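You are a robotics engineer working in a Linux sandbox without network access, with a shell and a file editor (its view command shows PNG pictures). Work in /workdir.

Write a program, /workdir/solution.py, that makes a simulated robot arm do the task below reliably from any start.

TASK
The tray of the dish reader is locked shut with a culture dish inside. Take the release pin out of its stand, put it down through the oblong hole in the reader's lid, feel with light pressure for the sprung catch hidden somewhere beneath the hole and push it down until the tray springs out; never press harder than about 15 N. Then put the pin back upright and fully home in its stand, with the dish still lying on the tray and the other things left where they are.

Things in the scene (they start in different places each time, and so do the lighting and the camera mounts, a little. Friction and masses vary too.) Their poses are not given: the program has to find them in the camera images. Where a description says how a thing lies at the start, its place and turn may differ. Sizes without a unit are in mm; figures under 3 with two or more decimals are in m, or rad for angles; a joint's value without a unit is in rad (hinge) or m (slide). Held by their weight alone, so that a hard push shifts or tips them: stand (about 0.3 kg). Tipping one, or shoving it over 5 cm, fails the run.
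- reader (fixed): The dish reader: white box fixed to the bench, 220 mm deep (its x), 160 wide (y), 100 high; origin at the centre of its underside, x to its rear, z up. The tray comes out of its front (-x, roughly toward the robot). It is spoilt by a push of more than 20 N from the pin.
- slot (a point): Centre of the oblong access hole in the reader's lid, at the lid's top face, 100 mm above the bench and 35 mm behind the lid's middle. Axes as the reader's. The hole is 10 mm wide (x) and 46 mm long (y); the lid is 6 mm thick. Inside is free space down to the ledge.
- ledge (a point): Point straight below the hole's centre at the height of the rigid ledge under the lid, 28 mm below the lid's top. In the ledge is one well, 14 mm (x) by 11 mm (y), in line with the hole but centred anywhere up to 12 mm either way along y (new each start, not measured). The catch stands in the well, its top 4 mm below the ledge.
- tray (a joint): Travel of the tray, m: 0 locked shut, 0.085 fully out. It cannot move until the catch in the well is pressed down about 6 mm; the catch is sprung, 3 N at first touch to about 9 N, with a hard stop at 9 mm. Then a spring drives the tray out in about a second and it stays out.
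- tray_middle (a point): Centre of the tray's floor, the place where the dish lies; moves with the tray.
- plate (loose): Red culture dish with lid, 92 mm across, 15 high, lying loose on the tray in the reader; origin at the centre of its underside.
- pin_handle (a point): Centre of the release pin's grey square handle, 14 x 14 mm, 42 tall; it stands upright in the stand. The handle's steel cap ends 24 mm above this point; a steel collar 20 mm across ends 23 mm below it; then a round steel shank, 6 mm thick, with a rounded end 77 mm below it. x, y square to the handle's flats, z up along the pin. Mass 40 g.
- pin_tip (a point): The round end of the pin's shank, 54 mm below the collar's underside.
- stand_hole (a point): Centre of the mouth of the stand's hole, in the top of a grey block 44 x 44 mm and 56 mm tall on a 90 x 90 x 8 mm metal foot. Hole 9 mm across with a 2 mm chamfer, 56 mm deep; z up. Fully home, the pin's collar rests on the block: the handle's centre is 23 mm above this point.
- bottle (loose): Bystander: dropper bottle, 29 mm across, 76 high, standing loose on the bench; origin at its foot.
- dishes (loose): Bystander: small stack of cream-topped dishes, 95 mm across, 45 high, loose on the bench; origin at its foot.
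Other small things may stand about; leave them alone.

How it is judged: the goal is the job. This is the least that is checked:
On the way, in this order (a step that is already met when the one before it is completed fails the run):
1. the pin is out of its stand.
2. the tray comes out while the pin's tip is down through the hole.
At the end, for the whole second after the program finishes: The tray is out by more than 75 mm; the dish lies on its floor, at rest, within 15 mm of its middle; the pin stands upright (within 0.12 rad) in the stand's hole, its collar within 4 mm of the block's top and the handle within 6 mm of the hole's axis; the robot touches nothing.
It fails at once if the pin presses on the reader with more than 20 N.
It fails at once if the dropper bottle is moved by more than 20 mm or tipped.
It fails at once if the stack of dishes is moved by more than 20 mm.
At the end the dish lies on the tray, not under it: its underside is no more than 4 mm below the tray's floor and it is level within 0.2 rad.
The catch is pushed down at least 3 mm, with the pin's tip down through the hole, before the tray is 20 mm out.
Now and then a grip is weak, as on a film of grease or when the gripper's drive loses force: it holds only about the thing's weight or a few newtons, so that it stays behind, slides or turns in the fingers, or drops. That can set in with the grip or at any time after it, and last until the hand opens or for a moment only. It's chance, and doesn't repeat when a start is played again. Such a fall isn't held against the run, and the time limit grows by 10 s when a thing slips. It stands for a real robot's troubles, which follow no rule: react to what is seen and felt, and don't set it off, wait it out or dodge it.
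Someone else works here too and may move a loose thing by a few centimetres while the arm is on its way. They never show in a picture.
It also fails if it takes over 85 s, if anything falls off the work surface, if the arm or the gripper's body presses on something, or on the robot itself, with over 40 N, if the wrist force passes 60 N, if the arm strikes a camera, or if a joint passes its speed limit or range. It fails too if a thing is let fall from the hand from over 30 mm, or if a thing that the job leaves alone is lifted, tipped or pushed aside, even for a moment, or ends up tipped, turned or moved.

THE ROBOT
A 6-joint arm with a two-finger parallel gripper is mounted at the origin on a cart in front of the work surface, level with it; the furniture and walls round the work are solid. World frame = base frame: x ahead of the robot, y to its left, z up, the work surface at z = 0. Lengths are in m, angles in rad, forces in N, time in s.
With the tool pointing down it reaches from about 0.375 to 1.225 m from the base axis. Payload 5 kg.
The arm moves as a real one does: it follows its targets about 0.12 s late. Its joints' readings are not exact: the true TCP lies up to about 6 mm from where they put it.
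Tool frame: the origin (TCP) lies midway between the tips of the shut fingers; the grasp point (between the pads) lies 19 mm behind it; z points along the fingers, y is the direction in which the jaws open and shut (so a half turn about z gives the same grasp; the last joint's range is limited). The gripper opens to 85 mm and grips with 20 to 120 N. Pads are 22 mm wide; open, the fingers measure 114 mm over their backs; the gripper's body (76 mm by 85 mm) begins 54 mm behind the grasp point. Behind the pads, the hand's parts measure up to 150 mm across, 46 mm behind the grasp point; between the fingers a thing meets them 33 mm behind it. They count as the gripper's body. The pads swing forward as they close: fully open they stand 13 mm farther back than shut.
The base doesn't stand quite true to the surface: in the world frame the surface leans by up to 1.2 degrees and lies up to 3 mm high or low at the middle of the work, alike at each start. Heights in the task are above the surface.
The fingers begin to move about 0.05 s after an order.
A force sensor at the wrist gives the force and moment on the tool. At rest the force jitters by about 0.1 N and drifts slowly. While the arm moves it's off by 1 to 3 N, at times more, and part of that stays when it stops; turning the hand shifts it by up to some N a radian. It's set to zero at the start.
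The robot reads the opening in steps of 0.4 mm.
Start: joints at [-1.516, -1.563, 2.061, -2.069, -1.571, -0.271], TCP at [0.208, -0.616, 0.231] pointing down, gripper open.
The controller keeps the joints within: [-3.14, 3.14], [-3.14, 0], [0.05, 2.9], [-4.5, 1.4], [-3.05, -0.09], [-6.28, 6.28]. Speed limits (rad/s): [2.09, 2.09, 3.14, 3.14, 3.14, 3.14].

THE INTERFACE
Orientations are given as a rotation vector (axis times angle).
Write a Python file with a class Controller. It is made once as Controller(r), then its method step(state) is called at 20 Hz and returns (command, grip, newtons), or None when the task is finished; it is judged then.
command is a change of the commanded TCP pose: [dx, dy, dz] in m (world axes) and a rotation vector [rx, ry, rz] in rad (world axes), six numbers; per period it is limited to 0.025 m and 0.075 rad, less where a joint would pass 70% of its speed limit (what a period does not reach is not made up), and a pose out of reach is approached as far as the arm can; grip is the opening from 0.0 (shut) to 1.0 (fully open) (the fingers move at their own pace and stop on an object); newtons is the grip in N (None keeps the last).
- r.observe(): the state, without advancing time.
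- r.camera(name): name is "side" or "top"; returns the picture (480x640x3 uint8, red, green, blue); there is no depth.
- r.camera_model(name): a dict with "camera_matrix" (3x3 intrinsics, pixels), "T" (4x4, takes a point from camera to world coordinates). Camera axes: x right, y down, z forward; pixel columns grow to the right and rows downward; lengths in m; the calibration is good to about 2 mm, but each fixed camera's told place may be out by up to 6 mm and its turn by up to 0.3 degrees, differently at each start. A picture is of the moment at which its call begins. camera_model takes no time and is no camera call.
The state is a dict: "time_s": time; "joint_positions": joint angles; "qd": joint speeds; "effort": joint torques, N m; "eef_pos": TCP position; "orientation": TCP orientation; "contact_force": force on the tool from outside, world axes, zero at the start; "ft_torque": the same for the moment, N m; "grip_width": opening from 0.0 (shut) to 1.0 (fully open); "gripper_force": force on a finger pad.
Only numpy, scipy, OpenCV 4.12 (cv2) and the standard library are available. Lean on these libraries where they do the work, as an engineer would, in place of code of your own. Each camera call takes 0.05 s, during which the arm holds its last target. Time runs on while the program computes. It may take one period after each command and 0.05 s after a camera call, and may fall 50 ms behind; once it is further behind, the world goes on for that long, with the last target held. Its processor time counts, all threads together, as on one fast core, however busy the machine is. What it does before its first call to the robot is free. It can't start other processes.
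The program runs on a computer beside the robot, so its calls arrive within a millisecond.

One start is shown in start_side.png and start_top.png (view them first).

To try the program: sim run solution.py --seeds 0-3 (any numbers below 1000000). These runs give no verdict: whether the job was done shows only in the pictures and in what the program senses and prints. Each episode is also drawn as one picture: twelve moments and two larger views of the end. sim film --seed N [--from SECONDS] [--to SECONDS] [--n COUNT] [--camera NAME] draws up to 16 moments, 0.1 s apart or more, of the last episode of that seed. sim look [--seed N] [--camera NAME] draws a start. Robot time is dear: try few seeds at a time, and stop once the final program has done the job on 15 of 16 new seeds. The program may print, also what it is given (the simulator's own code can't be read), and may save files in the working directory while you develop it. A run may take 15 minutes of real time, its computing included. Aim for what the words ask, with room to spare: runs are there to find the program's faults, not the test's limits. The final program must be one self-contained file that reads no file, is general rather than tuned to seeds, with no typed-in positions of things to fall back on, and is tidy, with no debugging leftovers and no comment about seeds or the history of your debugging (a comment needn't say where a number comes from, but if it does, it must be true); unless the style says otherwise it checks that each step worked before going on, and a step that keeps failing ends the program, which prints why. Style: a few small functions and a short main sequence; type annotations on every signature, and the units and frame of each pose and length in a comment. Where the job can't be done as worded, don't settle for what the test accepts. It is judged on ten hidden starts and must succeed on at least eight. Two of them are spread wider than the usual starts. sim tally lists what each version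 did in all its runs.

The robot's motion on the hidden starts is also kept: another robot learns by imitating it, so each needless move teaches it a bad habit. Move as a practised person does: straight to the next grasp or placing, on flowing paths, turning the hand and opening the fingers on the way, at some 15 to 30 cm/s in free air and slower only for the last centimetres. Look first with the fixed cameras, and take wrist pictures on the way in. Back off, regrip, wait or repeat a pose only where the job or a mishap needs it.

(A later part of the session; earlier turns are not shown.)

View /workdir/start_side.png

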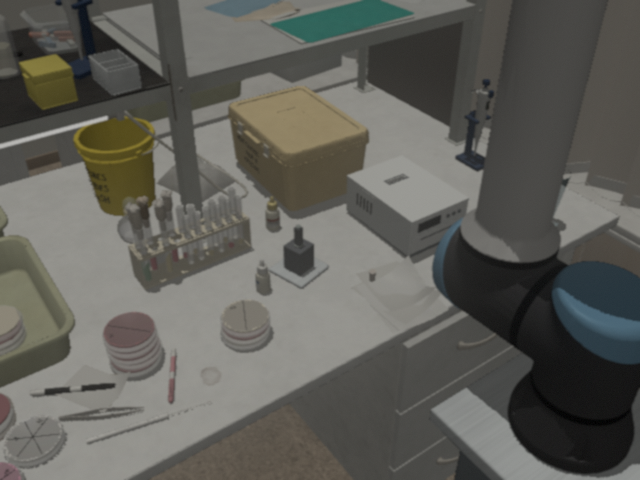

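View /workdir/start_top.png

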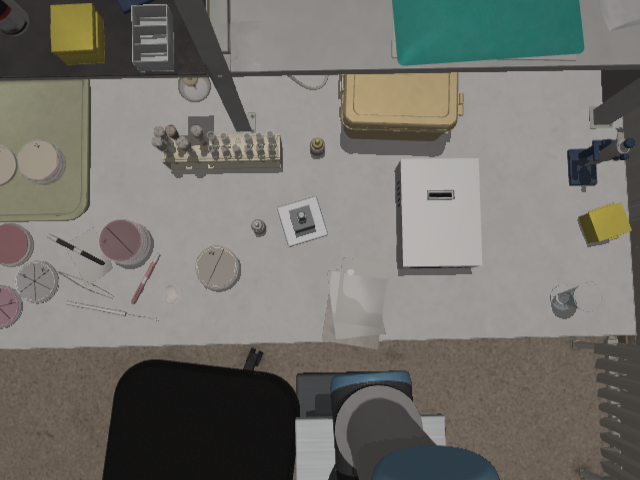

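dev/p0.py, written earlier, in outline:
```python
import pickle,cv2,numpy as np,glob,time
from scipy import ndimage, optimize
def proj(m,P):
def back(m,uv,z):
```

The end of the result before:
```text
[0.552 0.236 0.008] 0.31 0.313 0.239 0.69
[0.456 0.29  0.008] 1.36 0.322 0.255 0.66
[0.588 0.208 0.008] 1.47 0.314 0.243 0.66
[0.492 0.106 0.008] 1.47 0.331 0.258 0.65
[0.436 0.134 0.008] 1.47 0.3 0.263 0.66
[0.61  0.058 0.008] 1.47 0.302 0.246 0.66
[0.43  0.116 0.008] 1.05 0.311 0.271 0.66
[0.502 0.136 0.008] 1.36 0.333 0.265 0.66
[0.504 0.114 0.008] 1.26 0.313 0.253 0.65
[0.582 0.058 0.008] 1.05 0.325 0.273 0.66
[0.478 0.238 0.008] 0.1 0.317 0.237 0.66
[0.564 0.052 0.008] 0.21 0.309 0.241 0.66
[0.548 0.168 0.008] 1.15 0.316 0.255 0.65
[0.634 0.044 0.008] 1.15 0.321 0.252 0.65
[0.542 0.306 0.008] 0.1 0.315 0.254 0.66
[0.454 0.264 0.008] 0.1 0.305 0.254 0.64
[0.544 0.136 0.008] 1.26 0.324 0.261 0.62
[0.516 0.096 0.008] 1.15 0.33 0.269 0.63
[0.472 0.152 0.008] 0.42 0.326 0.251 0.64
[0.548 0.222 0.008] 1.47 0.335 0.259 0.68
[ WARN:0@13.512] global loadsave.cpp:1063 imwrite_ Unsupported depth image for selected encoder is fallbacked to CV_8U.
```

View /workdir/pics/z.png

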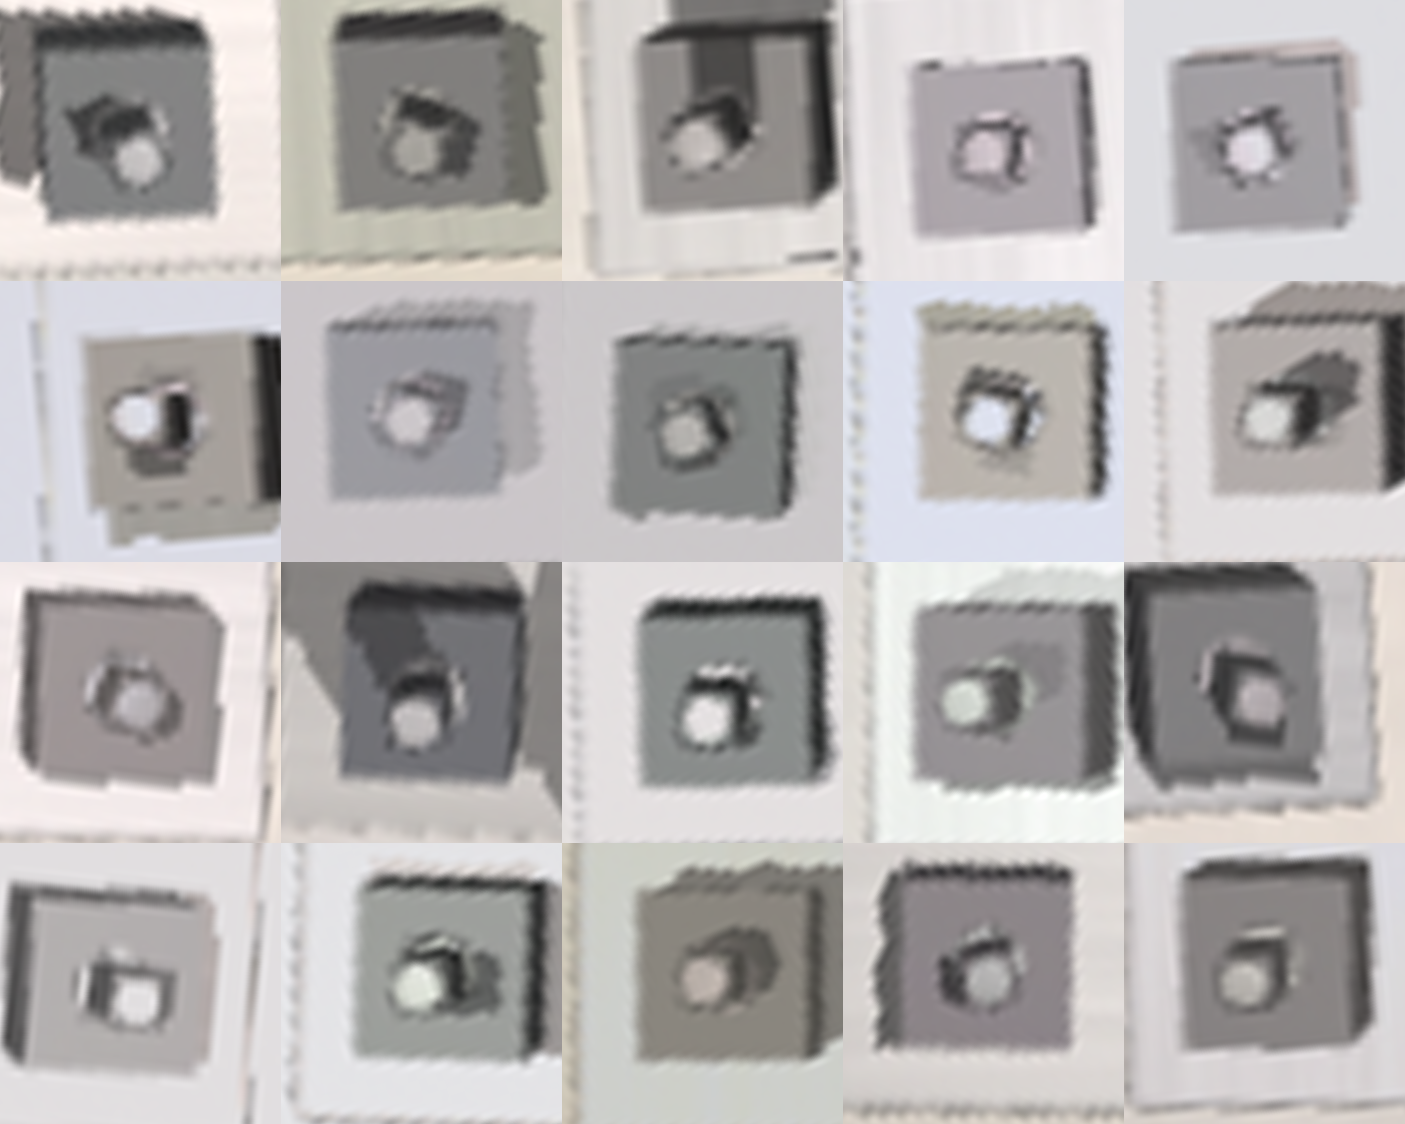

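```bash
cd /workdir; cat > dev/ex1.py <<'E'
import numpy as np, pickle
from scipy.spatial.transform import Rotation as Ro
def down(y): return Ro.from_euler('z',y)*Ro.from_euler('x',np.pi)
class Controller:
    def __init__(s,r):
        s.r=r; s.st=r.observe(); s.p=s.st['eef_pos'].copy(); s.R=Ro.from_rotvec(s.st['orientation']); s.g=1.0
        s.log=[];s.pics=[];s.gen=s.main();s.tag=''
    def snap(s,t):
        s.pics.append((t,s.r.observe(),s.r.camera('side'),s.r.camera('top')))
    def to(s,p,R):
        c=np.r_[p-s.p,(R*s.R.inv()).as_rotvec()]; s.p=np.array(p,float); s.R=R; return c
    def move(s,p,R,T):
        p0,R0=s.p.copy(),s.R; w=(R*R0.inv()).as_rotvec(); n=int(T*20)
        for i in range(1,n+1):
            u=i/n;u=u*u*(3-2*u)
            yield s.to(p0+(np.array(p)-p0)*u,Ro.from_rotvec(w*u)*R0)
    def wait(s,n):
        for _ in range(n): yield np.zeros(6)
    def main(s):
        S=np.array([.552,.236,0]);L=np.array([.626,-.202,0]);R=down(0.31-np.pi/2+0.3)
        s.snap('start'); s.g=.6;s.tag='go'
        yield from s.move(S+[0,0,.19],R,4.5); yield from s.wait(6); s.snap('hover')
        yield from s.move(S+[0,0,.13],R,.7); yield from s.wait(6); s.snap('low')
        s.tag='down'
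        yield from s.move(S+[0,0,.078],R,.8); yield from s.wait(6); s.snap('round')
        s.g=0;s.tag='close'; yield from s.wait(20); s.snap('closed');s.tag='lift'
        yield from s.move(S+[0,0,.2],R,1); yield from s.wait(6); s.snap('lift');s.tag='carry'
        yield from s.move(L+[0,0,.19],R,2.2); yield from s.wait(6); s.snap('slot')
        yield from s.move(L+[-.03,0,.182],R,.6); yield from s.wait(6)
        f0=s.st['contact_force'].copy();s.tag='touch'
        for i in range(120):
            if s.st['contact_force'][2]-f0[2]>3: break
            yield s.to(s.p+[0,0,-.00025],R)
        s.tag='hold'; yield from s.wait(10); s.snap('touch')
        s.tag='slide'
        for i in range(20): yield s.to(s.p+[0,.0004,0],R)
        s.tag='up'
        for i in range(15): yield s.to(s.p+[0,0,.0001],R)
        pickle.dump((s.log,s.pics,s.r.camera_model('side'),s.r.camera_model('top')),open('/workdir/data/ex1.pk','wb'))
    def step(s,st):
        s.st=st; s.log.append((s.tag,s.p.copy(),st))
        c=next(s.gen,None)
        return None if c is None else (c,s.g,40)
E
sim run dev/ex1.py --seeds 0-0
cat > dev/v1.py <<'E'
from p0 import *
log,pics,ms,mt=pickle.load(open('data/ex1.pk','rb'))
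np.set_printoptions(suppress=True,linewidth=200)
for i,(t,p,s) in enumerate(log):
    if t not in('go','carry') or i%5==0: print(t,round(s['time_s'],2),(p*1e3).round(1),((s['eef_pos']-p)*1e3).round(2),s['contact_force'].round(2),s['ft_torque'].round(3),round(s['grip_width']*85,1),round(s['gripper_force'],1))
cv2.imwrite('pics/z.png',np.vstack([np.hstack([pics[k][j][...,::-1] for j in (2,3)]) for k in (1,3,6)]))
o=[]
for t,s,a,b in pics[1:]+pics[-1:]:
    u,v=proj(ms,s['eef_pos']);im=cv2.resize(cv2.getRectSubPix(a,(100,140),(u,v-10)),None,fx=4,fy=4,interpolation=cv2.INTER_CUBIC)
    cv2.circle(im,(200,320),2,(255,0,0),-1);o.append(im[...,::-1]*1.4)
cv2.imwrite('pics/z2.png',np.vstack([np.hstack(o[:4]),np.hstack(o[4:])]))
E
python3 dev/v1.py
```

View /workdir/pics/z.png

View /workdir/pics/z2.png

```text
seed 0: ran (19.2 s)
  peaks (forces smoothed over 0.04 s; joint_speed as a share of its limit): {'wrist_N': 6.1, 'joint_speed': 0.35}
seed 0 drawn, picture: /workdir/pics/film_21_0.png
1 run
 0.0 [ 208.  -615.8  231.3] [0. 0. 0.] [0. 0. 0.] [-0. -0.  0.] 85.1 0.0
go 0.35 [ 211.1 -608.2  231. ] [-1.93 -4.82  0.23] [-0.44  0.17  0.37] [-0.061  0.031 -0.001] 58.8 0.0
go 0.6 [ 219.8 -586.6  229.9] [ -4.36 -10.91   0.59] [-0.81 -0.62 -0.18] [-0.063  0.023 -0.002] 51.1 0.0
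go 0.85 [ 233.5 -552.7  228.3] [ -6.48 -16.2    0.84] [ 0.07 -1.27  0.06] [-0.05   0.015 -0.005] 51.1 0.0
go 1.1 [ 251.4 -508.3  226.1] [ -8.22 -20.73   1.09] [-0.22 -0.25 -0.49] [-0.03   0.03   0.005] 51.1 0.0
go 1.35 [ 272.9 -455.1  223.5] [ -9.67 -24.48   1.3 ] [-0.92  0.64 -1.69] [-0.037  0.027  0.001] 51.1 0.0
go 1.6 [ 297.2 -395.   220.6] [-10.8  -27.46   1.46] [-0.17  0.89  0.14] [-0.015  0.018 -0.002] 51.1 0.0
go 1.85 [ 323.6 -329.5  217.4] [-11.59 -29.63   1.54] [ 0.5  -0.62 -0.67] [-0.024  0.011 -0.002] 51.1 0.0
go 2.1 [ 351.5 -260.6  214.1] [-12.08 -31.06   1.61] [-0.72 -0.06  0.7 ] [-0.012  0.026  0.001] 51.1 0.0
go 2.35 [ 380.  -189.9  210.7] [-12.29 -31.76   1.63] [-0.2  -0.01 -0.84] [-0.015  0.029 -0.005] 51.1 0.0
go 2.6 [ 408.6 -119.2  207.2] [-12.24 -31.61   1.52] [-0.84 -1.1  -0.53] [-0.001  0.034 -0.004] 51.1 0.0
go 2.85 [436.4 -50.3 203.9] [-11.92 -30.76   1.55] [ 0.17 -1.02  0.63] [-0.006  0.022  0.002] 51.1 0.0
go 3.1 [462.8  15.2 200.7] [-11.26 -29.08   1.55] [0.64 1.27 0.39] [0.004 0.015 0.005] 51.1 0.0
go 3.35 [487.1  75.3 197.8] [-10.34 -26.56   1.4 ] [-0.8  -1.37 -0.02] [ 0.003  0.029 -0.003] 51.1 0.0
go 3.6 [508.6 128.5 195.2] [ -9.08 -23.23   1.25] [-1.18  0.09 -1.53] [-0.004  0.033 -0.008] 51.1 0.0
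go 3.85 [526.5 172.9 193.1] [ -7.51 -19.11   1.01] [ 0.43 -0.07  0.2 ] [ 0.018  0.024 -0.001] 51.1 0.0
go 4.1 [540.2 206.8 191.4] [ -5.59 -14.17   0.77] [-0.04 -0.31 -0.19] [0.02  0.02  0.001] 51.1 0.0
go 4.35 [548.9 228.4 190.4] [-3.34 -8.5   0.48] [-0.28 -0.34 -1.14] [ 0.023  0.017 -0.003] 51.1 0.0
go 4.6 [552. 236. 190.] [-0.77 -2.04  0.14] [-0.16  0.62 -0.15] [0.046 0.008 0.009] 51.1 0.0
go 4.85 [552. 236. 190.] [-0.02 -0.04  0.  ] [-0.54 -0.05 -0.27] [-0.011  0.04   0.005] 51.1 0.0
go 5.2 [552.  236.  178.1] [0.19 0.01 8.43] [-0.47 -0.58  0.33] [-0.013  0.025  0.004] 51.1 0.0
go 5.45 [552.  236.  147.5] [ 0.08  0.   13.85] [-0.81  0.17  0.34] [0.001 0.035 0.004] 51.1 0.0
go 5.7 [552. 236. 130.] [-0.11 -0.04  4.89] [-0.23 -0.22 -0.7 ] [-0.021  0.022 -0.001] 51.1 0.0
go 5.95 [552. 236. 130.] [-0.01 -0.03  0.04] [-0.12  0.2  -0.15] [-0.001  0.017  0.002] 51.1 0.0
down 6.15 [552.  236.  129.4] [ 0.03 -0.04  0.58] [-0.3   0.31 -0.01] [0.001 0.026 0.007] 51.1 0.0
down 6.2 [552.  236.  127.8] [ 0.03 -0.01  2.06] [-0.22  0.2   0.31] [-0.003  0.018  0.004] 51.1 0.0
down 6.25 [552.  236.  125.2] [ 0.09 -0.    3.94] [-0.62  0.05  0.41] [-0.007  0.024 -0.001] 51.1 0.0
down 6.3 [552.  236.  121.9] [0.16 0.01 5.8 ] [-0.86 -0.09  0.57] [0.008 0.028 0.002] 51.1 0.0
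down 6.35 [552.  236.  117.9] [0.15 0.02 7.39] [-0.52  0.06  0.95] [-0.002  0.018 -0.001] 51.1 0.0
down 6.4 [552.  236.  113.5] [0.19 0.02 8.75] [-0.61  0.1   0.07] [-0.014  0.036  0.007] 51.1 0.0
down 6.45 [552.  236.  108.8] [ 0.18 -0.03  9.73] [-0.49  0.5   0.15] [-0.007  0.023  0.012] 51.1 0.0
down 6.5 [552. 236. 104.] [ 0.12  0.01 10.33] [-1.45 -0.25 -0.1 ] [-0.017  0.032 -0.001] 51.1 0.0
down 6.55 [552.  236.   99.2] [ 0.1  -0.02 10.57] [-1.45 -0.48 -0.1 ] [-0.002  0.032  0.014] 51.1 0.0
down 6.6 [552.  236.   94.5] [ 0.1  -0.02 10.62] [-0.73 -0.44 -0.09] [-0.019  0.022  0.001] 51.1 0.0
down 6.65 [552.  236.   90.1] [ 0.07  0.01 10.26] [ 0.33 -0.07 -0.25] [-0.006  0.017  0.007] 51.1 0.0
down 6.7 [552.  236.   86.1] [ 0.04 -0.01  9.52] [0.86 0.16 0.28] [-0.008  0.017  0.012] 51.1 0.0
down 6.75 [552.  236.   82.8] [ 0.02 -0.05  8.49] [-0.53 -0.05 -0.11] [0.002 0.039 0.014] 51.1 0.0
down 6.8 [552.  236.   80.2] [-0.02 -0.05  7.16] [-0.82  0.03 -0.68] [0.006 0.032 0.005] 51.1 0.0
down 6.85 [552.  236.   78.6] [-0.07 -0.05  5.39] [ 0.27  0.2  -0.07] [-0.002  0.018 -0.002] 51.1 0.0
down 6.9 [552. 236.  78.] [-0.09 -0.07  3.31] [-0.68  0.09  0.74] [-0.01   0.019  0.004] 51.1 0.0
down 6.95 [552. 236.  78.] [-0.14 -0.04  1.52] [-0.71  0.04 -0.16] [-0.008  0.033 -0.002] 51.1 0.0
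down 7.0 [552. 236.  78.] [-0.1  -0.07  0.58] [-0.65  0.25 -0.43] [-0.008  0.034  0.006] 51.1 0.0
down 7.05 [552. 236.  78.] [-0.1  -0.04  0.19] [-0.55 -0.14 -0.23] [-0.007  0.028 -0.   ] 51.1 0.0
down 7.1 [552. 236.  78.] [-0.04 -0.02  0.06] [-0.6   0.28 -0.1 ] [-0.016  0.038  0.001] 51.1 0.0
down 7.15 [552. 236.  78.] [ 0.01 -0.04  0.03] [-0.64  0.23 -0.07] [-0.003  0.035  0.003] 51.1 0.0
down 7.2 [552. 236.  78.] [ 0.   -0.04  0.02] [-0.57  0.32 -0.11] [-0.001  0.036  0.005] 51.1 0.0
close 7.35 [552. 236.  78.] [ 0.02 -0.02  0.02] [-0.47  0.31 -0.04] [-0.008  0.028  0.003] 51.1 0.0
close 7.4 [552. 236.  78.] [ 0.   -0.01  0.02] [-0.49  0.19 -0.23] [ 0.002  0.029 -0.   ] 45.3 0.0
close 7.45 [552. 236.  78.] [ 0.04 -0.01  0.04] [-0.43  0.18 -0.22] [-0.001  0.032  0.01 ] 38.0 0.0
close 7.5 [552. 236.  78.] [0.01 0.   0.02] [-0.46  0.13 -0.21] [-0.013  0.029  0.002] 30.3 0.0
close 7.55 [552. 236.  78.] [ 0.04 -0.03  0.04] [-0.49  0.22 -0.13] [-0.001  0.021  0.006] 23.0 0.0
close 7.6 [552. 236.  78.] [ 0.02 -0.01  0.03] [-0.67 -0.06  0.34] [-0.111  0.114  0.007] 15.3 0.3
close 7.65 [552. 236.  78.] [ 0.06 -0.04  0.08] [-1.29  0.2   1.43] [-0.043  0.334  0.011] 13.2 40.1
close 7.7 [552. 236.  78.] [ 0.03 -0.02  0.07] [-1.18  0.13  1.38] [-0.079  0.326  0.009] 13.2 40.1
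close 7.75 [552. 236.  78.] [ 0.04 -0.03  0.04] [-1.19  0.19  1.34] [-0.079  0.317  0.008] 13.2 40.1
close 7.8 [552. 236.  78.] [ 0.04 -0.03  0.06] [-1.08  0.22  1.36] [-0.076  0.323  0.007] 13.2 40.1
close 7.85 [552. 236.  78.] [ 0.03 -0.05  0.06] [-1.16  0.16  1.35] [-0.079  0.318  0.006] 13.2 40.1
close 7.9 [552. 236.  78.] [ 0.04 -0.05  0.07] [-1.19  0.22  1.32] [-0.083  0.323  0.   ] 13.2 40.1
close 7.95 [552. 236.  78.] [ 0.02 -0.02  0.06] [-1.1   0.22  1.39] [-0.086  0.321  0.009] 13.2 40.1
close 8.0 [552. 236.  78.] [0.   0.   0.06] [-1.13  0.23  1.4 ] [-0.079  0.323  0.007] 13.2 40.1
close 8.05 [552. 236.  78.] [ 0.04 -0.02  0.07] [-1.11  0.27  1.33] [-0.069  0.318  0.011] 13.2 40.1
close 8.1 [552. 236.  78.] [ 0.03 -0.02  0.05] [-1.05  0.3   1.44] [-0.074  0.324  0.001] 13.2 40.1
close 8.15 [552. 236.  78.] [ 0.01 -0.02  0.04] [-1.11  0.26  1.42] [-0.073  0.312  0.009] 13.2 40.1
close 8.2 [552. 236.  78.] [ 0.05 -0.02  0.09] [-1.08  0.16  1.36] [-0.074  0.317  0.011] 13.2 40.1
close 8.25 [552. 236.  78.] [ 0.04 -0.04  0.07] [-1.12  0.13  1.48] [-0.082  0.324  0.011] 13.2 40.1
close 8.3 [552. 236.  78.] [ 0.03 -0.03  0.07] [-1.05  0.19  1.33] [-0.075  0.323  0.01 ] 13.2 40.1
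lift 8.45 [552.  236.   78.9] [ 0.02 -0.02 -0.81] [-1.02  0.3   0.87] [-0.059  0.273  0.001] 13.2 40.1
lift 8.5 [552.  236.   81.4] [-0.12 -0.05 -3.16] [-0.56  0.32 -1.25] [-0.036  0.132  0.003] 13.2 39.8
lift 8.55 [552.  236.   85.4] [-0.19 -0.04 -6.08] [-0.35  0.23 -1.46] [0.007 0.031 0.003] 13.2 39.8
lift 8.6 [552.  236.   90.7] [-0.2  -0.07 -9.06] [-0.08 -0.5  -1.97] [-0.02   0.023 -0.002] 13.2 39.8
lift 8.65 [552.  236.   97.1] [ -0.24  -0.09 -11.85] [-0.5  -1.13 -2.01] [-0.009  0.027  0.003] 13.2 39.8
lift 8.7 [552.  236.  104.4] [ -0.2   -0.08 -14.25] [-0.58 -0.48 -0.93] [0.002 0.031 0.006] 13.2 39.8
lift 8.75 [552.  236.  112.4] [ -0.17  -0.06 -16.27] [ 0.62  0.51 -1.09] [-0.004  0.02   0.   ] 13.2 39.8
lift 8.8 [552.  236.  120.9] [ -0.13  -0.05 -17.88] [ 0.21  0.48 -1.69] [-0.009  0.02   0.008] 13.2 39.8
lift 8.85 [552.  236.  129.9] [ -0.08  -0.08 -19.09] [-1.28  0.58 -1.82] [-0.009  0.028  0.001] 13.2 39.8
lift 8.9 [552. 236. 139.] [ -0.02  -0.02 -19.83] [-0.3  -0.87 -1.23] [-0.019  0.031  0.005] 13.2 39.8
lift 8.95 [552.  236.  148.1] [  0.05  -0.02 -20.19] [-2.01 -1.03 -1.4 ] [-0.028  0.039  0.001] 13.2 39.8
lift 9.0 [552.  236.  157.1] [  0.08  -0.02 -20.14] [-0.77 -0.81  0.19] [-0.018  0.042  0.007] 13.2 39.8
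lift 9.05 [552.  236.  165.6] [  0.11   0.01 -19.73] [-1.43 -0.63 -0.25] [-0.009  0.044  0.005] 13.2 39.8
lift 9.1 [552.  236.  173.6] [  0.15   0.01 -18.84] [-0.99 -0.26 -0.69] [-0.006  0.03   0.   ] 13.2 39.8
lift 9.15 [552.  236.  180.9] [  0.17   0.01 -17.56] [0.17 0.31 0.11] [0.002 0.028 0.   ] 13.2 39.8
lift 9.2 [552.  236.  187.3] [  0.18   0.02 -15.89] [-0.22 -0.63 -0.63] [-0.011  0.035  0.007] 13.2 39.8
lift 9.25 [552.  236.  192.6] [  0.22   0.02 -13.78] [-0.23 -0.04  0.06] [-0.017  0.023  0.004] 13.2 39.8
lift 9.3 [552.  236.  196.6] [  0.21   0.02 -11.3 ] [-0.62 -0.18 -0.53] [-0.014  0.035 -0.004] 13.2 39.8
lift 9.35 [552.  236.  199.1] [ 0.25  0.03 -8.35] [ 0.19  0.12 -0.23] [-0.008  0.023  0.005] 13.2 39.8
lift 9.4 [552. 236. 200.] [ 0.24  0.03 -5.08] [-1.34 -0.14  0.83] [-0.018  0.046  0.005] 13.2 39.8
lift 9.45 [552. 236. 200.] [ 0.24  0.03 -2.29] [-0.43  0.19  0.6 ] [-0.015  0.038  0.005] 13.2 39.8
lift 9.5 [552. 236. 200.] [ 0.23  0.03 -0.82] [-0.29  0.18 -0.31] [-0.013  0.014  0.006] 13.2 39.8
lift 9.55 [552. 236. 200.] [ 0.15  0.01 -0.24] [-0.22  0.02 -0.64] [-0.017  0.027  0.007] 13.2 39.8
lift 9.6 [552. 236. 200.] [ 0.06  0.01 -0.07] [-0.28 -0.11 -0.42] [-0.011  0.034 -0.002] 13.2 39.8
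lift 9.65 [552. 236. 200.] [ 0.03  0.01 -0.01] [-0.41 -0.25 -0.55] [-0.019  0.038 -0.006] 13.2 39.8
lift 9.7 [552. 236. 200.] [ 0.01 -0.03 -0.03] [-0.48 -0.23 -0.64] [-0.024  0.034  0.002] 13.2 39.8
carry 9.85 [552.1 235.3 200. ] [-0.12  0.63  0.  ] [-0.39 -0.09 -0.53] [-0.005  0.03  -0.002] 13.2 39.8
carry 10.1 [555.8 213.8 199.5] [-2.08 12.18  0.27] [ 0.08  1.14 -0.14] [0.099 0.037 0.003] 13.2 39.8
carry 10.35 [563.6 167.6 198.4] [-3.73 22.48  0.5 ] [-0.6  -0.32 -1.13] [0.063 0.056 0.004] 13.2 39.8
carry 10.6 [574.2 104.4 197. ] [-4.76 29.35  0.65] [-0.01 -0.2  -0.39] [0.042 0.044 0.005] 13.2 39.8
carry 10.85 [586.5  31.9 195.3] [-5.24 32.84  0.76] [-1.16 -0.81 -1.46] [0.023 0.027 0.003] 13.2 39.8
carry 11.1 [599.  -42.1 193.7] [-5.23 32.82  0.78] [-0.38 -1.15 -1.23] [-0.025  0.034  0.013] 13.2 39.8
carry 11.35 [ 610.4 -109.9  192.1] [-4.7  29.39  0.68] [-1.11 -0.36 -0.1 ] [-0.026  0.03   0.009] 13.2 39.8
carry 11.6 [ 619.6 -163.8  190.9] [-3.62 22.45  0.49] [-1.03 -0.39 -0.3 ] [-0.08   0.02   0.006] 13.2 39.8
carry 11.85 [ 625.  -196.2  190.1] [-1.99 12.03  0.25] [-0.7  -1.08 -0.06] [-0.097  0.004  0.005] 13.2 39.8
carry 12.1 [ 626. -202.  190.] [-0.13  0.74 -0.01] [-0.34 -0.12 -0.6 ] [-0.057  0.012  0.003] 13.2 39.8
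carry 12.45 [ 625.4 -202.   189.8] [0.56 0.   0.12] [-0.47  0.49 -0.44] [0.01  0.002 0.006] 13.2 39.8
carry 12.7 [ 611. -202.  186.] [ 7.57 -0.04  2.04] [-0.1  -0.42 -0.36] [ 0.008 -0.025 -0.006] 13.2 39.8
carry 12.95 [ 596.6 -202.   182.2] [ 5.17 -0.    1.42] [-0.49 -0.57 -0.05] [-0.017  0.056 -0.005] 13.2 39.8
carry 13.2 [ 596. -202.  182.] [ 0.06  0.02 -0.  ] [-0.3   0.21 -0.29] [-0.007  0.017  0.003] 13.2 39.8
touch 13.35 [ 596.  -202.   181.8] [-0.03 -0.02  0.22] [-0.35  0.05 -0.33] [-0.006  0.029  0.004] 13.2 39.8
touch 13.4 [ 596.  -202.   181.5] [0.01 0.01 0.42] [-0.47  0.12 -0.36] [-0.002  0.026  0.   ] 13.2 39.8
touch 13.45 [ 596.  -202.   181.2] [-0.    0.01  0.49] [-0.66  0.41 -0.18] [0.002 0.039 0.006] 13.2 39.8
touch 13.5 [ 596. -202.  181.] [ 0.   -0.02  0.55] [-0.66  0.36 -0.4 ] [0.006 0.034 0.004] 13.2 39.8
touch 13.55 [ 596.  -202.   180.8] [ 0.01 -0.04  0.56] [-0.59  0.49 -0.45] [0.007 0.032 0.003] 13.2 39.8
touch 13.6 [ 596.  -202.   180.5] [ 0.01 -0.03  0.57] [-0.44  0.15 -0.49] [-0.006  0.022 -0.   ] 13.2 39.8
touch 13.65 [ 596.  -202.   180.2] [-0.02 -0.01  0.53] [-0.54 -0.1  -0.68] [-0.009  0.027  0.002] 13.2 39.8
touch 13.7 [ 596. -202.  180.] [-0.01 -0.03  0.55] [-0.34 -0.06 -0.54] [-0.012  0.022  0.003] 13.2 39.8
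touch 13.75 [ 596.  -202.   179.8] [-0.    0.    0.53] [-0.18  0.11 -0.5 ] [-0.003  0.016  0.001] 13.2 39.8
touch 13.8 [ 596.  -202.   179.5] [ 0.01 -0.01  0.56] [-0.26 -0.09 -0.3 ] [0.    0.018 0.002] 13.2 39.8
touch 13.85 [ 596.  -202.   179.2] [-0.02  0.04  0.51] [-0.4   0.19 -0.23] [-0.002  0.021  0.   ] 13.2 39.8
touch 13.9 [ 596. -202.  179.] [-0.01  0.    0.56] [-0.59  0.32 -0.2 ] [0.005 0.02  0.007] 13.2 39.8
touch 13.95 [ 596.  -202.   178.8] [-0.01  0.03  0.53] [-0.93  0.27 -0.24] [0.001 0.03  0.01 ] 13.2 39.8
touch 14.0 [ 596.  -202.   178.5] [-0.03  0.01  0.53] [-0.55  0.52 -0.07] [0.003 0.021 0.001] 13.2 39.8
touch 14.05 [ 596.  -202.   178.2] [ 0.01 -0.02  0.55] [-0.62  0.6  -0.33] [0.01  0.032 0.007] 13.2 39.8
touch 14.1 [ 596. -202.  178.] [-0.02 -0.    0.53] [-0.65  0.47 -0.04] [ 0.007  0.03  -0.002] 13.2 39.8
touch 14.15 [ 596.  -202.   177.8] [-0.03 -0.    0.51] [-0.58  0.65 -0.38] [0.007 0.031 0.006] 13.2 39.8
touch 14.2 [ 596.  -202.   177.5] [-0.01 -0.01  0.52] [-0.5   0.31 -0.31] [0.003 0.029 0.001] 13.2 39.8
touch 14.25 [ 596.  -202.   177.2] [-0.01  0.02  0.54] [-0.5   0.27 -0.24] [0.009 0.031 0.001] 13.2 39.8
touch 14.3 [ 596. -202.  177.] [-0.02 -0.02  0.55] [-0.57  0.33 -0.28] [0.007 0.034 0.006] 13.2 39.8
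touch 14.35 [ 596.  -202.   176.8] [ 0.01 -0.01  0.56] [-0.44  0.21 -0.36] [ 0.005  0.025 -0.001] 13.2 39.8
touch 14.4 [ 596.  -202.   176.5] [-0.01 -0.01  0.57] [-0.31 -0.18 -0.34] [-0.011  0.021  0.004] 13.2 39.8
touch 14.45 [ 596.  -202.   176.2] [-0.   -0.    0.54] [-0.48  0.02 -0.41] [-0.003  0.026  0.   ] 13.2 39.8
touch 14.5 [ 596. -202.  176.] [-0.03  0.    0.53] [-0.37  0.2  -0.13] [-0.005  0.027  0.   ] 13.2 39.8
touch 14.55 [ 596.  -202.   175.8] [-0.02 -0.01  0.53] [-0.51 -0.02 -0.37] [-0.002  0.027  0.004] 13.2 39.8
touch 14.6 [ 596.  -202.   175.5] [-0.03 -0.01  0.51] [-0.46  0.01 -0.44] [-0.017  0.025  0.005] 13.2 39.8
touch 14.65 [ 596.  -202.   175.2] [-0.    0.01  0.55] [-0.47 -0.1  -0.57] [-0.006  0.027 -0.   ] 13.2 39.8
touch 14.7 [ 596. -202.  175.] [-0.02  0.01  0.52] [-0.37  0.11 -0.68] [-0.009  0.023  0.003] 13.2 39.8
touch 14.75 [ 596.  -202.   174.8] [ 0.01 -0.04  0.56] [-0.5   0.01 -0.57] [-0.009  0.029  0.001] 13.2 39.8
touch 14.8 [ 596.  -202.   174.5] [-0.01  0.03  0.54] [-0.37  0.06 -0.44] [-0.003  0.024  0.006] 13.2 39.8
touch 14.85 [ 596.  -202.   174.2] [-0.02 -0.    0.53] [-0.45  0.04 -0.55] [-0.008  0.025 -0.001] 13.2 39.8
touch 14.9 [ 596. -202.  174.] [-0.01  0.    0.55] [-0.42 -0.09 -0.5 ] [-0.006  0.019 -0.008] 13.2 39.8
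touch 14.95 [ 596.  -202.   173.8] [-0.02  0.01  0.51] [-0.38  0.04 -0.54] [-0.008  0.024  0.003] 13.2 39.8
touch 15.0 [ 596.  -202.   173.5] [-0.03  0.02  0.52] [-0.53  0.07 -0.56] [0.003 0.019 0.001] 13.2 39.8
touch 15.05 [ 596.  -202.   173.2] [-0.02  0.    0.53] [-0.52 -0.09 -0.17] [-0.001  0.021  0.005] 13.2 39.8
touch 15.1 [ 596. -202.  173.] [-0.01  0.02  0.53] [-0.54  0.3  -0.09] [-0.002  0.023  0.004] 13.2 39.8
touch 15.15 [ 596.  -202.   172.8] [-0.03  0.02  0.52] [-0.94  0.15 -0.29] [-0.004  0.024  0.003] 13.2 39.8
touch 15.2 [ 596.  -202.   172.5] [-0.01 -0.01  0.54] [-0.59 -0.14 -0.15] [-0.004  0.03  -0.005] 13.2 39.8
touch 15.25 [ 596.  -202.   172.2] [0.   0.02 0.53] [-0.45  0.1  -0.17] [-0.007  0.03   0.002] 13.2 39.8
touch 15.3 [ 596. -202.  172.] [-0.02 -0.01  0.54] [-0.47 -0.14 -0.31] [-0.012  0.016 -0.   ] 13.2 39.8
touch 15.35 [ 596.  -202.   171.8] [ 0.   -0.01  0.54] [-0.38 -0.19 -0.46] [-0.009  0.022 -0.001] 13.2 39.8
touch 15.4 [ 596.  -202.   171.5] [ 0.01 -0.    0.54] [-0.54 -0.11 -0.35] [-0.015  0.028 -0.   ] 13.2 39.8
touch 15.45 [ 596.  -202.   171.2] [-0.01 -0.01  0.54] [-0.39  0.15 -0.36] [-0.002  0.03   0.001] 13.2 39.8
touch 15.5 [ 596. -202.  171.] [-0.03  0.02  0.51] [-0.75 -0.12  0.94] [-0.004  0.084 -0.006] 13.2 39.9
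touch 15.55 [ 596.  -202.   170.7] [ 0.05 -0.03  0.63] [-1.2  -0.29  2.59] [ 0.01   0.225 -0.001] 13.2 40.1
hold 15.6 [ 596.  -202.   170.7] [ 0.14 -0.09  0.52] [-1.24 -0.11  4.7 ] [0.054 0.355 0.002] 13.2 40.4
hold 15.65 [ 596.  -202.   170.7] [ 0.19 -0.16  0.44] [-1.23  0.12  5.48] [0.104 0.444 0.003] 13.2 40.6
hold 15.7 [ 596.  -202.   170.7] [ 0.25 -0.19  0.46] [-1.45  0.44  5.85] [0.134 0.49  0.001] 13.2 40.6
hold 15.75 [ 596.  -202.   170.7] [ 0.21 -0.21  0.39] [-1.33  0.4   5.8 ] [0.138 0.503 0.002] 13.2 40.6
hold 15.8 [ 596.  -202.   170.7] [ 0.23 -0.22  0.4 ] [-1.47  0.52  5.83] [ 0.145  0.505 -0.006] 13.2 40.6
hold 15.85 [ 596.  -202.   170.7] [ 0.26 -0.22  0.46] [-1.49  0.54  5.9 ] [ 0.149  0.504 -0.   ] 13.2 40.6
hold 15.9 [ 596.  -202.   170.7] [ 0.24 -0.21  0.44] [-1.44  0.49  5.83] [ 0.135  0.502 -0.002] 13.2 40.6
hold 15.95 [ 596.  -202.   170.7] [ 0.24 -0.2   0.41] [-1.45  0.57  5.86] [0.141 0.51  0.005] 13.2 40.6
hold 16.0 [ 596.  -202.   170.7] [ 0.24 -0.21  0.42] [-1.41  0.53  5.87] [ 0.144  0.506 -0.002] 13.2 40.6
hold 16.05 [ 596.  -202.   170.7] [ 0.24 -0.2   0.44] [-1.54  0.53  5.84] [ 0.141  0.512 -0.   ] 13.2 40.6
slide 16.2 [ 596.  -201.6  170.7] [ 0.25 -0.6   0.42] [-1.49  0.37  5.78] [0.128 0.518 0.002] 13.2 40.6
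slide 16.25 [ 596.  -201.2  170.7] [ 0.27 -0.8   0.44] [-1.52  0.03  5.89] [ 0.02   0.526 -0.005] 13.2 40.6
slide 16.3 [ 596.  -200.8  170.7] [ 0.23 -1.02  0.43] [-1.73 -0.64  5.57] [-0.203  0.565  0.006] 13.2 40.7
slide 16.35 [ 596.  -200.4  170.7] [ 0.26 -1.13  0.47] [-1.76 -1.1   5.52] [-0.375  0.453  0.002] 13.2 40.7
slide 16.4 [ 596.  -200.   170.7] [ 0.29 -1.17  0.47] [-1.46 -1.45  4.87] [-0.484  0.258  0.006] 13.2 40.6
slide 16.45 [ 596.  -199.6  170.7] [ 0.29 -1.23  0.45] [-0.75 -1.5   4.39] [-0.539  0.116  0.002] 13.2 40.6
slide 16.5 [ 596.  -199.2  170.7] [ 0.32 -1.24  0.49] [-0.09 -1.15  4.2 ] [-0.511  0.018  0.001] 13.2 40.5
slide 16.55 [ 596.  -198.8  170.7] [ 0.33 -1.21  0.48] [-0.16 -1.07  4.12] [-0.497 -0.023  0.003] 13.2 40.5
slide 16.6 [ 596.  -198.4  170.7] [ 0.36 -1.25  0.52] [-0.18 -1.25  4.14] [-0.489 -0.039  0.003] 13.2 40.5
slide 16.65 [ 596.  -198.   170.7] [ 0.32 -1.23  0.47] [-0.28 -1.04  4.07] [-0.477 -0.028  0.006] 13.2 40.5
slide 16.7 [ 596.  -197.6  170.7] [ 0.34 -1.22  0.49] [-0.52 -0.92  3.99] [-0.475 -0.042  0.003] 13.2 40.5
slide 16.75 [ 596.  -197.2  170.7] [ 0.32 -1.24  0.48] [-0.43 -0.97  4.01] [-0.473 -0.038  0.002] 13.2 40.5
slide 16.8 [ 596.  -196.8  170.7] [ 0.34 -1.22  0.5 ] [-0.06 -1.09  3.75] [-0.472 -0.049  0.004] 13.2 40.4
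slide 16.85 [ 596.  -196.4  170.7] [ 0.33 -1.19  0.48] [-0.11 -1.22  4.14] [-0.475 -0.043  0.001] 13.2 40.4
slide 16.9 [ 596.  -196.   170.7] [ 0.3  -1.22  0.43] [ 0.3  -1.44  4.05] [-0.497 -0.039 -0.009] 13.2 40.4
slide 16.95 [ 596.  -195.6  170.7] [ 0.33 -1.23  0.47] [-0.15 -1.9   3.73] [-0.518 -0.027 -0.002] 13.2 40.4
slide 17.0 [ 596.  -195.2  170.7] [ 0.32 -1.21  0.46] [-0.21 -1.84  3.96] [-0.521 -0.028  0.002] 13.2 40.4
slide 17.05 [ 596.  -194.8  170.7] [ 0.33 -1.23  0.46] [-0.12 -1.65  4.31] [-0.509 -0.019  0.002] 13.2 40.4
slide 17.1 [ 596.  -194.4  170.7] [ 0.3  -1.22  0.46] [-0.04 -1.33  4.31] [-0.505 -0.022  0.003] 13.2 40.4
slide 17.15 [ 596.  -194.   170.7] [ 0.32 -1.2   0.45] [-0.51 -1.34  4.24] [-0.51  -0.002 -0.001] 13.2 40.4
up 17.2 [ 596.  -194.   170.8] [ 0.29 -0.82  0.32] [-0.26 -1.47  3.72] [-0.498 -0.008  0.008] 13.2 40.4
up 17.25 [ 596.  -194.   170.9] [ 0.3  -0.53  0.27] [-0.34 -1.08  3.49] [-0.398 -0.07  -0.004] 13.2 40.3
up 17.3 [ 596. -194.  171.] [ 0.3  -0.41  0.23] [-0.2  -0.93  2.86] [-0.316 -0.086 -0.005] 13.2 40.3
up 17.35 [ 596.  -194.   171.1] [ 0.25 -0.26  0.15] [ 0.   -1.04  2.23] [-0.305 -0.108  0.007] 13.2 40.2
up 17.4 [ 596.  -194.   171.2] [ 0.22 -0.18  0.09] [-0.12 -0.83  1.8 ] [-0.217 -0.112 -0.002] 13.2 40.1
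up 17.45 [ 596.  -194.   171.3] [ 0.19 -0.13  0.04] [-0.22 -0.79  1.23] [-0.151 -0.08   0.003] 13.2 40.0
up 17.5 [ 596.  -194.   171.4] [ 0.14 -0.14 -0.02] [-0.3  -0.79  0.72] [-0.119 -0.056 -0.003] 13.2 40.0
up 17.55 [ 596.  -194.   171.5] [ 0.11 -0.1  -0.06] [-0.3  -0.61  0.06] [-0.097 -0.041 -0.006] 13.2 39.9
up 17.6 [ 596.  -194.   171.6] [ 0.08 -0.07 -0.13] [-0.5  -0.58 -0.5 ] [-0.067 -0.007  0.004] 13.2 39.9
up 17.65 [ 596.  -194.   171.7] [ 0.07 -0.06 -0.15] [-0.57 -0.52 -0.84] [-0.043  0.021  0.003] 13.2 39.8
up 17.7 [ 596.  -194.   171.8] [-0.   -0.02 -0.21] [-0.75 -0.37 -0.91] [-0.027  0.036 -0.002] 13.2 39.8
up 17.75 [ 596.  -194.   171.9] [ 0.   -0.01 -0.22] [-0.79 -0.22 -0.95] [-0.014  0.039  0.   ] 13.2 39.8
up 17.8 [ 596. -194.  172.] [-0.03 -0.01 -0.23] [-0.72 -0.06 -0.74] [-0.016  0.036 -0.002] 13.2 39.8
up 17.85 [ 596.  -194.   172.1] [-0.02 -0.   -0.23] [-0.7   0.09 -1.  ] [-0.012  0.038 -0.   ] 13.2 39.8
up 17.9 [ 596.  -194.   172.2] [-0.01  0.03 -0.25] [-0.61  0.09 -0.96] [-0.006  0.04   0.001] 13.2 39.8
[ WARN:0@0.360] global loadsave.cpp:1063 imwrite_ Unsupported depth image for selected encoder is fallbacked to CV_8U.
```

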